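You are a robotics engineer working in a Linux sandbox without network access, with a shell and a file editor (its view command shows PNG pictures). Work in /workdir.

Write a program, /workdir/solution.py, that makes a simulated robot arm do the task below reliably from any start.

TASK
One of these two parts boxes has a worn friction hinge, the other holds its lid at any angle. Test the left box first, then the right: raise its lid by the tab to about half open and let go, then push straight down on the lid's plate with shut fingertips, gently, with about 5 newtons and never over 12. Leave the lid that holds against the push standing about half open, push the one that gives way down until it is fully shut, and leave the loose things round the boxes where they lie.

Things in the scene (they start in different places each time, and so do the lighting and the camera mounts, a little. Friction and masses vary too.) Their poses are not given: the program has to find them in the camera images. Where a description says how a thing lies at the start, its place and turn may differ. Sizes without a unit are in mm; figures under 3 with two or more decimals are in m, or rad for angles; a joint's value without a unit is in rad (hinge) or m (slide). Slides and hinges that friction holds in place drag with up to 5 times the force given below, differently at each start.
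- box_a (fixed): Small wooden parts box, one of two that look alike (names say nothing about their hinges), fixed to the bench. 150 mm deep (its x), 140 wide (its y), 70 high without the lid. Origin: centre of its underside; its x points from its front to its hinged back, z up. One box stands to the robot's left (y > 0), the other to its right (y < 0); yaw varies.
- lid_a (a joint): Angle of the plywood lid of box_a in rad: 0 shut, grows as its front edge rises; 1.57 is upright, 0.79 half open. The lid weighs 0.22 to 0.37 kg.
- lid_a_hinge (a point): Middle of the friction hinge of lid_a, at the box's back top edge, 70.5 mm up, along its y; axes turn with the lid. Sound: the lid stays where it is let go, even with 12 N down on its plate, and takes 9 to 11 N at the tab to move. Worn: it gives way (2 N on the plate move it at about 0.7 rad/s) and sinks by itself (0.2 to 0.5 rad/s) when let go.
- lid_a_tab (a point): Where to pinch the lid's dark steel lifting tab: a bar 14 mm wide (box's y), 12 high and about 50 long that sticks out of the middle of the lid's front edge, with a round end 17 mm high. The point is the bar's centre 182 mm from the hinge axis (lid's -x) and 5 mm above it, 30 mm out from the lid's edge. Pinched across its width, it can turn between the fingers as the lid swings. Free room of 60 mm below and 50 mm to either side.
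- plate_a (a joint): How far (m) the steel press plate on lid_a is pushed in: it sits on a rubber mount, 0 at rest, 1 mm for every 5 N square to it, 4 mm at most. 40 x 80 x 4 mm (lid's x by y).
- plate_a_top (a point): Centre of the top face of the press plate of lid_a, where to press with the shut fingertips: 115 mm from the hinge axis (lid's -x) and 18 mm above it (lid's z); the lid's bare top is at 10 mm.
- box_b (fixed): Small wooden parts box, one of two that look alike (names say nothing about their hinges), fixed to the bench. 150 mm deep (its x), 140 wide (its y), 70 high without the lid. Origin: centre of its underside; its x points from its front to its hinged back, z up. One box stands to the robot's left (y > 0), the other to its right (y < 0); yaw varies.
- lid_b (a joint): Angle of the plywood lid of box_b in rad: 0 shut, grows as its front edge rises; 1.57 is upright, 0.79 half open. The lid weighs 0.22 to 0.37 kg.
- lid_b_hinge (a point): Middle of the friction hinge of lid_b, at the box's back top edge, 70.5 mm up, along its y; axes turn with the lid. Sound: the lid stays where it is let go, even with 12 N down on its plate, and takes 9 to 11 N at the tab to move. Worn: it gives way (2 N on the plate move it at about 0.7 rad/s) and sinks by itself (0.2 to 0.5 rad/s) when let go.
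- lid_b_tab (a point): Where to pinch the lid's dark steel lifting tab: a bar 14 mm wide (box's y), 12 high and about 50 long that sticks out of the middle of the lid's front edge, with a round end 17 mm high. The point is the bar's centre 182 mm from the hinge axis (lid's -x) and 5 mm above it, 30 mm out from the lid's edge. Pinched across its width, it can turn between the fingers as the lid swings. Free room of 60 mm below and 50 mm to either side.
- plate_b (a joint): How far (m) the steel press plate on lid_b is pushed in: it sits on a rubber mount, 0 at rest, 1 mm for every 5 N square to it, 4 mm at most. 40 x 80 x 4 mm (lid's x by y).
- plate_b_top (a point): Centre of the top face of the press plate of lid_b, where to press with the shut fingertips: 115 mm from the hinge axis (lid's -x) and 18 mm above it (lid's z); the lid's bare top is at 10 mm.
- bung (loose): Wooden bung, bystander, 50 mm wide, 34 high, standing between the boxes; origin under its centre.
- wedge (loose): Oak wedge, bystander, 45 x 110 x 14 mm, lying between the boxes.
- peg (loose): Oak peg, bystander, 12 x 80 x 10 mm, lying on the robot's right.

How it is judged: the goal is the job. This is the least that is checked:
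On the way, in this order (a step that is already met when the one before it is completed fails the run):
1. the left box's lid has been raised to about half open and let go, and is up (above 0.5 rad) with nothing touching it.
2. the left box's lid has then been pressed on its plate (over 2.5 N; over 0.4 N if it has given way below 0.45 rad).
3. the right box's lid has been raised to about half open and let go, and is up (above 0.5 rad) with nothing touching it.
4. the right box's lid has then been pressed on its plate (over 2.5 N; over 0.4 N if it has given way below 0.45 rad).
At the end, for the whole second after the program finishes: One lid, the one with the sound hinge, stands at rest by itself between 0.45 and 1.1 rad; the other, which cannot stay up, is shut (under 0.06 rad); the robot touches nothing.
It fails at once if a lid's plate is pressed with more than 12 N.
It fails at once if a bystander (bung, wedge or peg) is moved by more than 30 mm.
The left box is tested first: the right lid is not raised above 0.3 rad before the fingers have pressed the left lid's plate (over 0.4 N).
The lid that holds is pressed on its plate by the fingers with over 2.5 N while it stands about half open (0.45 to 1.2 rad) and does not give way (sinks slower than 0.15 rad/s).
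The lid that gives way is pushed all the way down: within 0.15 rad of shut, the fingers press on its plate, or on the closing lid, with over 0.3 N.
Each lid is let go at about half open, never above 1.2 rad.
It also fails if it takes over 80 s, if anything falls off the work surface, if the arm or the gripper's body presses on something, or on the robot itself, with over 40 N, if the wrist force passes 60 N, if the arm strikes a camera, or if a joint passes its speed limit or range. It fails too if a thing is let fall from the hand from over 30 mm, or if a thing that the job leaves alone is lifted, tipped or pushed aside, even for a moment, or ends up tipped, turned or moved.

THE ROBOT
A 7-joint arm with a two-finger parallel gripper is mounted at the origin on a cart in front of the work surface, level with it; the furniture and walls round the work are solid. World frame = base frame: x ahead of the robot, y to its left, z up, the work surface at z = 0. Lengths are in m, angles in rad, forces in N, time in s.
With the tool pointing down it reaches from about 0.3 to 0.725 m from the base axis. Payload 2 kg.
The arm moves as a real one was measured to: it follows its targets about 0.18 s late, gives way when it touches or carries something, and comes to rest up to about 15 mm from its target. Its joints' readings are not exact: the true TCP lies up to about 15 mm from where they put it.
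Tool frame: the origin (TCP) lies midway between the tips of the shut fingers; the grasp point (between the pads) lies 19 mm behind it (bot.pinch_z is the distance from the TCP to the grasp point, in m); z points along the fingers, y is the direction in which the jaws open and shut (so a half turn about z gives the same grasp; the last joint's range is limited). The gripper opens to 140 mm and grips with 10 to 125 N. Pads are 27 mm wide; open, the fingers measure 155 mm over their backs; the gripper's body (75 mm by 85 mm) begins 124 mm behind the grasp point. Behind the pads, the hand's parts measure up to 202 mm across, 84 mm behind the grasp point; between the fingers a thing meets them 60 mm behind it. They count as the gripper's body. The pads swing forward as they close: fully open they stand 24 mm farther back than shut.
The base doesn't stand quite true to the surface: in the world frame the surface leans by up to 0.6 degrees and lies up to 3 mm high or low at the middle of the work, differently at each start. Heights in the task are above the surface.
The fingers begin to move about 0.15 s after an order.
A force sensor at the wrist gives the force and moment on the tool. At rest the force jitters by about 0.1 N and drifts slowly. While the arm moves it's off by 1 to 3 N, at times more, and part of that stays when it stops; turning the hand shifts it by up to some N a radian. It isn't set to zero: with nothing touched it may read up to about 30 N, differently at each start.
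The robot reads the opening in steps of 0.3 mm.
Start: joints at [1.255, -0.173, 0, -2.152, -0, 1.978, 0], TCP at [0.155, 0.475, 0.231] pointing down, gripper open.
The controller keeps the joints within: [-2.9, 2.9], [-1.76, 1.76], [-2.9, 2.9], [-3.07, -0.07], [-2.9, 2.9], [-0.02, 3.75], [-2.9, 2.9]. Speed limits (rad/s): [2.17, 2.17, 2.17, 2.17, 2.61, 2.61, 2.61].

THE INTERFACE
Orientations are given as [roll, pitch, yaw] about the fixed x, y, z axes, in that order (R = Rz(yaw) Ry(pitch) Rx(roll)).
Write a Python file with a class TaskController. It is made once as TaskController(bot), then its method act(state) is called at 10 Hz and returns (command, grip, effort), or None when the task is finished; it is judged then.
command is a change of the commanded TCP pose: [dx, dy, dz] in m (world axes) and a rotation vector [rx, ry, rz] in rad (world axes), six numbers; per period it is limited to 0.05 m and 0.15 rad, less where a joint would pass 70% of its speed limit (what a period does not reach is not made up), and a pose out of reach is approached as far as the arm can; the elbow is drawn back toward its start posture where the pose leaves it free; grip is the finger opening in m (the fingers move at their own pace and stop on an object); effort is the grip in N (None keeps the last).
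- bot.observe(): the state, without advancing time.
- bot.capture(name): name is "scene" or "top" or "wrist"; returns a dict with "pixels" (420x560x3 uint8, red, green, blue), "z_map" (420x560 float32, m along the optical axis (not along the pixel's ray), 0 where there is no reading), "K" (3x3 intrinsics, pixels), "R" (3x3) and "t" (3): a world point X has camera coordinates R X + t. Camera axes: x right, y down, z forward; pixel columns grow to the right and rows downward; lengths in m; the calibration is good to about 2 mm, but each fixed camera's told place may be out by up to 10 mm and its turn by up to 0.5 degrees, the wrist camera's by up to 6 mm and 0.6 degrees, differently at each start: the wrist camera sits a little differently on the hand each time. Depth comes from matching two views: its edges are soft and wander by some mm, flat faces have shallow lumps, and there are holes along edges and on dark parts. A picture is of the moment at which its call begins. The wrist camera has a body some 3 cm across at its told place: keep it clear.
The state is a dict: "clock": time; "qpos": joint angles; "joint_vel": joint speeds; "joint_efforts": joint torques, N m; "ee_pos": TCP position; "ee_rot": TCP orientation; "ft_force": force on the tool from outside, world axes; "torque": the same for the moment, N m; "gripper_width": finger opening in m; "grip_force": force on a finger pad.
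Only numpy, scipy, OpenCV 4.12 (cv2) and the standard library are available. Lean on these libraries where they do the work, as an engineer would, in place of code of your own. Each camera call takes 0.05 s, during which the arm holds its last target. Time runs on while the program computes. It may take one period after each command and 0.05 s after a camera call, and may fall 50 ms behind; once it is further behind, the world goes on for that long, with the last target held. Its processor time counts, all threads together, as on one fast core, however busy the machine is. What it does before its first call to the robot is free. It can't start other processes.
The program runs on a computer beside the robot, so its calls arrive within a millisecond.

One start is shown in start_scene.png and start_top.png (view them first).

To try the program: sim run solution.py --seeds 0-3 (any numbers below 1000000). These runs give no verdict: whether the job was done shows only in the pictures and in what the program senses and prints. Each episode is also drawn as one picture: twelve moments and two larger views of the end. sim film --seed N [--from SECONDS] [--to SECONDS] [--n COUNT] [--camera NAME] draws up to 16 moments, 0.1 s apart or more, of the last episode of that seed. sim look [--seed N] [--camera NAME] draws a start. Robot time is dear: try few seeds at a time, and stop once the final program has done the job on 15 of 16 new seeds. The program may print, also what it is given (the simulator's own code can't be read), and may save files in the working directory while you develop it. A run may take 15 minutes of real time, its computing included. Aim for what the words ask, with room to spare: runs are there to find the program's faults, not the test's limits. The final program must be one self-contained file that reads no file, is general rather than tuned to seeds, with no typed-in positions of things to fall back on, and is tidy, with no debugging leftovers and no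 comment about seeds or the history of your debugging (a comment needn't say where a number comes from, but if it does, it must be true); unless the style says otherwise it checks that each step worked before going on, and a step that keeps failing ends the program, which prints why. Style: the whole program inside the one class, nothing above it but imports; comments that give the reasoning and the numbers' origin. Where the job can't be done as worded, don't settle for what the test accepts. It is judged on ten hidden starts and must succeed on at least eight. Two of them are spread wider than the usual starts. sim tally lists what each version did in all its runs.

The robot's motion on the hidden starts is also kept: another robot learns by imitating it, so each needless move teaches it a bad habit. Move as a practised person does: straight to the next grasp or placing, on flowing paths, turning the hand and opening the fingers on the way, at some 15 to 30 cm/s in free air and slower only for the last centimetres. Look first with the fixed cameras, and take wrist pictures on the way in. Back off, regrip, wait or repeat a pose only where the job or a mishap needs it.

View /workdir/start_scene.png

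View /workdir/start_top.png

```bash
cd /workdir; ls -la; sim --help; sim run --help; sim look --help; sim film --help; nproc; python3 -c "import numpy,scipy,cv2;print(numpy.__version__,scipy.__version__)"; python3 -c "import matplotlib"
```

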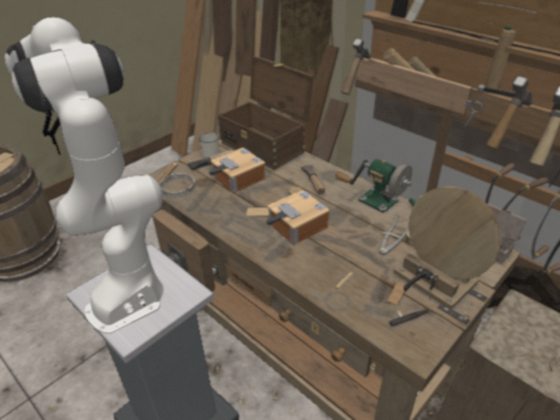

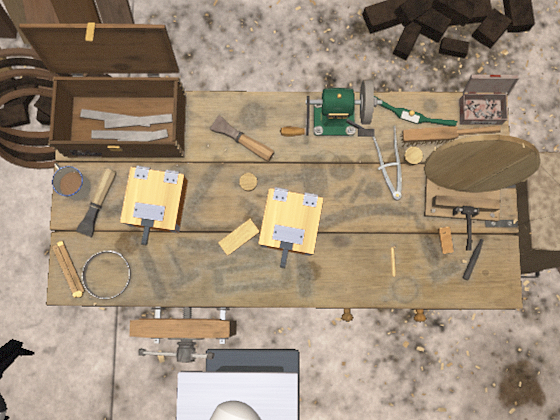

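```text
total 748
drwxr-xr-x  3 agent agent   4096 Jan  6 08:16 .
drwxr-xr-x 23 root  root    4096 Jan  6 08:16 ..
drwxr-xr-x  2 agent agent   4096 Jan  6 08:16 pics
-rw-r--r--  1 agent agent 325271 Jan  1  1970 start_scene.png
-rw-r--r--  1 agent agent 424931 Jan  1  1970 start_top.png
usage: sim [-h] {run,look,film,tally} ...

positional arguments:
  {run,look,film,tally}

options:
  -h, --help            show this help message and exit
usage: sim run [-h] [--seeds SEEDS] [--film] program

positional arguments:
  program

options:
  -h, --help     show this help message and exit
  --seeds SEEDS
  --film
usage: sim look [-h] [--seed SEED] [--camera CAMERA]

options:
  -h, --help       show this help message and exit
  --seed SEED
  --camera CAMERA
usage: sim film [-h] [--seed SEED] [--from START] [--to STOP] [--n N]
                [--camera CAMERA]

options:
  -h, --help       show this help message and exit
  --seed SEED
  --from START
  --to STOP
  --n N
  --camera CAMERA
4
2.3.5 1.16.1
Traceback (most recent call last):
  File "<string>", line 1, in <module>
    import matplotlib
ModuleNotFoundError: No module named 'matplotlib'
```

```bash
cd /workdir; mkdir -p data; cat > cap.py <<'E'
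import numpy as np, pickle, time
class TaskController:
    def __init__(s,bot):
        s.bot=bot
    def act(s,st):
        d={n:s.bot.capture(n) for n in ("top","scene","wrist")}
        d['st']=st
        import glob
        k=len(glob.glob('/workdir/data/c*.pkl'))
        pickle.dump(d,open('/workdir/data/c%d.pkl'%k,'wb'))
        print(k,st,s.bot.pinch_z,[a for a in dir(s.bot) if a[0]!='_'])
        for n in ("top","scene","wrist"): print(n,d[n]['K'].ravel(),-d[n]['R'].T@d[n]['t'],d[n]['R'].round(3))
        return None
E
time sim run cap.py --seeds 0-7 | head -80; ls data pics
```

```text
seed 0: ran (1.45 s)
  peaks (forces smoothed over 0.04 s; joint_speed as a share of its limit): {'wrist_N': 0.08, 'joint_speed': 0.0}
  printed:
    1 {'clock': 0.0, 'qpos': array([ 1.25499794e+00, -1.73345115e-01,  4.45447299e-06, -2.15358144e+00,
           -7.49303078e-08,  1.97813830e+00,  4.15490449e-06]), 'joint_vel': array([-0.00051254, -0.00039968, -0.00055497, -0.00017231,  0.00014939,
            0.00099883,  0.00010673]), 'joint_efforts': array([ -0.05918426, -25.87306312,  -0.23515487,  24.10616162,
             0.66396486,   2.59400635,   0.0576503 ]), 'ee_pos': array([0.15501465, 0.47444527, 0.23025595]), 'ee_rot': array([3.14159181e+00, 2.09802509e-03, 1.25499820e+00]), 'ft_force': array([  6.04724447,  11.68255743, -19.57209477]), 'torque': array([ 0.29336182, -0.38549626, -0.14178101]), 'grip_force': 0.0, 'gripper_width': 0.140014} 0.0188 ['PlanningError', 'capture', 'observe', 'pinch_z']
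    top [573.5778323    0.         279.12634252   0.         573.5778323
     223.16666817   0.           0.           1.        ] [ 0.33742321 -0.11152689  1.55420541] [[-0.    -1.    -0.004]
     [-0.99   0.001 -0.141]
     [ 0.141  0.004 -0.99 ]]
    scene [468.29748377   0.         287.92410159   0.         468.29748377
     207.49465297   0.           0.           1.        ] [-0.3843981  -1.00871307  1.0236388 ] [[ 0.676 -0.736 -0.034]
     [-0.46  -0.385 -0.8  ]
     [ 0.576  0.557 -0.599]]
    wrist [340.10097745   0.         286.67481904   0.         340.10097745
     211.23186203   0.           0.           1.        ] [0.11750634 0.41424825 0.45341997] [[-0.951  0.31   0.001]
     [ 0.304  0.931  0.205]
     [ 0.063  0.195 -0.979]]
seed 1: ran (1.45 s)
  peaks (forces smoothed over 0.04 s; joint_speed as a share of its limit): {'wrist_N': 0.04, 'joint_speed': 0.0}
  printed:
    3 {'clock': 0.0, 'qpos': array([ 1.25500046e+00, -1.73316150e-01,  6.87473098e-07, -2.15356513e+00,
            6.84712821e-07,  1.97815145e+00, -1.06637993e-06]), 'joint_vel': array([-0.00055501,  0.00017943,  0.00037623,  0.00018965,  0.00010774,
            0.00066051,  0.00020191]), 'joint_efforts': array([ -0.216908  , -25.62180971,  -0.41318392,  24.1648074 ,
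             0.67101819,   2.61888977,   0.05816728]), 'ee_pos': array([0.15501762, 0.47445337, 0.23025034]), 'ee_rot': array([-3.14159214e+00,  2.09753119e-03,  1.25500194e+00]), 'ft_force': array([  1.75623466, -11.09471944,  -5.04577984]), 'torque': array([-0.12632293,  0.02684908, -0.12301292]), 'grip_force': 0.0, 'gripper_width': 0.140014} 0.0188 ['PlanningError', 'capture', 'observe', 'pinch_z']
    top [573.5778323    0.         279.12634252   0.         573.5778323
     223.16666817   0.           0.           1.        ] [ 0.34477145 -0.11121141  1.5452487 ] [[-0.019 -1.     0.001]
     [-0.994  0.019 -0.111]
     [ 0.111 -0.003 -0.994]]
    scene [468.29748377   0.         287.92410159   0.         468.29748377
     207.49465297   0.           0.           1.        ] [-0.35815794 -0.98288617  1.03233257] [[ 0.686 -0.727 -0.009]
     [-0.443 -0.408 -0.798]
     [ 0.577  0.552 -0.602]]
    wrist [340.10097745   0.         286.67481904   0.         340.10097745
     211.23186203   0.           0.           1.        ] [0.1175137  0.4142536  0.45341862] [[-0.951  0.31   0.001]
     [ 0.304  0.931  0.205]
     [ 0.063  0.195 -0.979]]
seed 2: ran (1.45 s)
  peaks (forces smoothed over 0.04 s; joint_speed as a share of its limit): {'wrist_N': 0.03, 'joint_speed': 0.0}
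  printed:
    2 {'clock': 0.0, 'qpos': array([ 1.25500384e+00, -1.73348361e-01,  2.22136446e-06, -2.15358577e+00,
           -2.52084900e-06,  1.97814537e+00,  6.47344311e-07]), 'joint_vel': array([ 4.06782172e-04,  4.09457577e-04,  5.28671305e-04,  1.75998761e-04,
            5.53877272e-04, -3.58059962e-04,  5.66750481e-05]), 'joint_efforts': array([-2.07183968e-02, -2.59265198e+01, -2.02586138e-01,  2.40954638e+01,
            6.68129342e-01,  2.59013549e+00,  4.45952205e-02]), 'ee_pos': array([0.15501382, 0.47444655, 0.23025614]), 'ee_rot': array([3.14158996e+00, 2.09204739e-03, 1.25500638e+00]), 'ft_force': array([ -0.45160262,  -4.26280626, -16.78490481]), 'torque': array([ 0.13378894,  0.24283374, -0.06686768]), 'grip_force': 0.0, 'gripper_width': 0.140014} 0.0188 ['PlanningError', 'capture', 'observe', 'pinch_z']
    top [573.5778323    0.         279.12634252   0.         573.5778323
     223.16666817   0.           0.           1.        ] [ 0.31898737 -0.13243372  1.57608449] [[-0.03  -0.999 -0.015]
     [-0.99   0.032 -0.141]
     [ 0.141  0.01  -0.99 ]]
    scene [468.29748377   0.         287.92410159   0.         468.29748377
     207.49465297   0.           0.           1.        ] [-0.39233092 -1.00719895  1.02200104] [[ 0.69  -0.724 -0.004]
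     [-0.434 -0.41  -0.802]
     [ 0.579  0.555 -0.597]]
    wrist [340.10097745   0.         286.67481904   0.         340.10097745
     211.23186203   0.           0.           1.        ] [0.11752357 0.41424509 0.4534227 ] [[-0.951  0.31   0.001]
     [ 0.304  0.931  0.205]
     [ 0.063  0.195 -0.979]]
seed 3: ran (1.45 s)
  peaks (forces smoothed over 0.04 s; joint_speed as a share of its limit): {'wrist_N': 0.04, 'joint_speed': 0.0}
  printed:
    0 {'clock': 0.0, 'qpos': array([ 1.25500179e+00, -1.73343381e-01, -4.73427515e-07, -2.15358240e+00,
            4.03752853e-06,  1.97814230e+00,  1.28520240e-06]), 'joint_vel': array([ 2.04647885e-04,  2.54461930e-04,  1.81590065e-04, -2.70682103e-04,
            2.68878000e-04, -7.36230385e-04, -4.24366775e-05]), 'joint_efforts': array([  0.22204632, -25.88320192,   0.07431835,  24.09135584,
             0.67748305,   2.59930071,   0.05914767]), 'ee_pos': array([0.15501417, 0.47444628, 0.23025498]), 'ee_rot': array([-3.14158887e+00,  2.09671764e-03,  1.25499844e+00]), 'ft_force': array([ 5.50127929, -0.03937284,  0.48005155]), 'torque': array([ 7.07919194e-05, -7.69240838e-02, -4.52745741e-02]), 'grip_force': 0.0, 'gripper_width': 0.140014} 0.0188 ['PlanningError', 'capture', 'observe', 'pinch_z']
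    top [573.5778323    0.         279.12634252   0.         573.5778323
     223.16666817   0.           0.           1.        ] [ 0.32096955 -0.12618934  1.56676117] [[-0.012 -1.    -0.004]
     [-0.991  0.013 -0.136]
     [ 0.136  0.003 -0.991]]
    scene [468.29748377   0.         287.92410159   0.         468.29748377
     207.49465297   0.           0.           1.        ] [-0.38987002 -0.99045884  1.02091424] [[ 0.709 -0.705  0.028]
     [-0.402 -0.437 -0.805]
     [ 0.579  0.559 -0.593]]
    wrist [340.10097745   0.         286.67481904   0.         340.10097745
     211.23186203   0.           0.           1.        ] [0.11751121 0.41424634 0.45342166] [[-0.951  0.31   0.001]
     [ 0.304  0.931  0.205]
     [ 0.063  0.195 -0.979]]
seed 4: ran (1.45 s)
  peaks (forces smoothed over 0.04 s; joint_speed as a share of its limit): {'wrist_N': 0.02, 'joint_speed': 0.0}
  printed:
    7 {'clock': 0.0, 'qpos': array([ 1.25500142e+00, -1.73314489e-01,  1.41213703e-06, -2.15355969e+00,
data:
c0.pkl
c1.pkl
c2.pkl
c3.pkl
c4.pkl
c5.pkl
c6.pkl
c7.pkl

pics:

real	0m10.471s
user	0m0.018s
sys	0m0.012s
```

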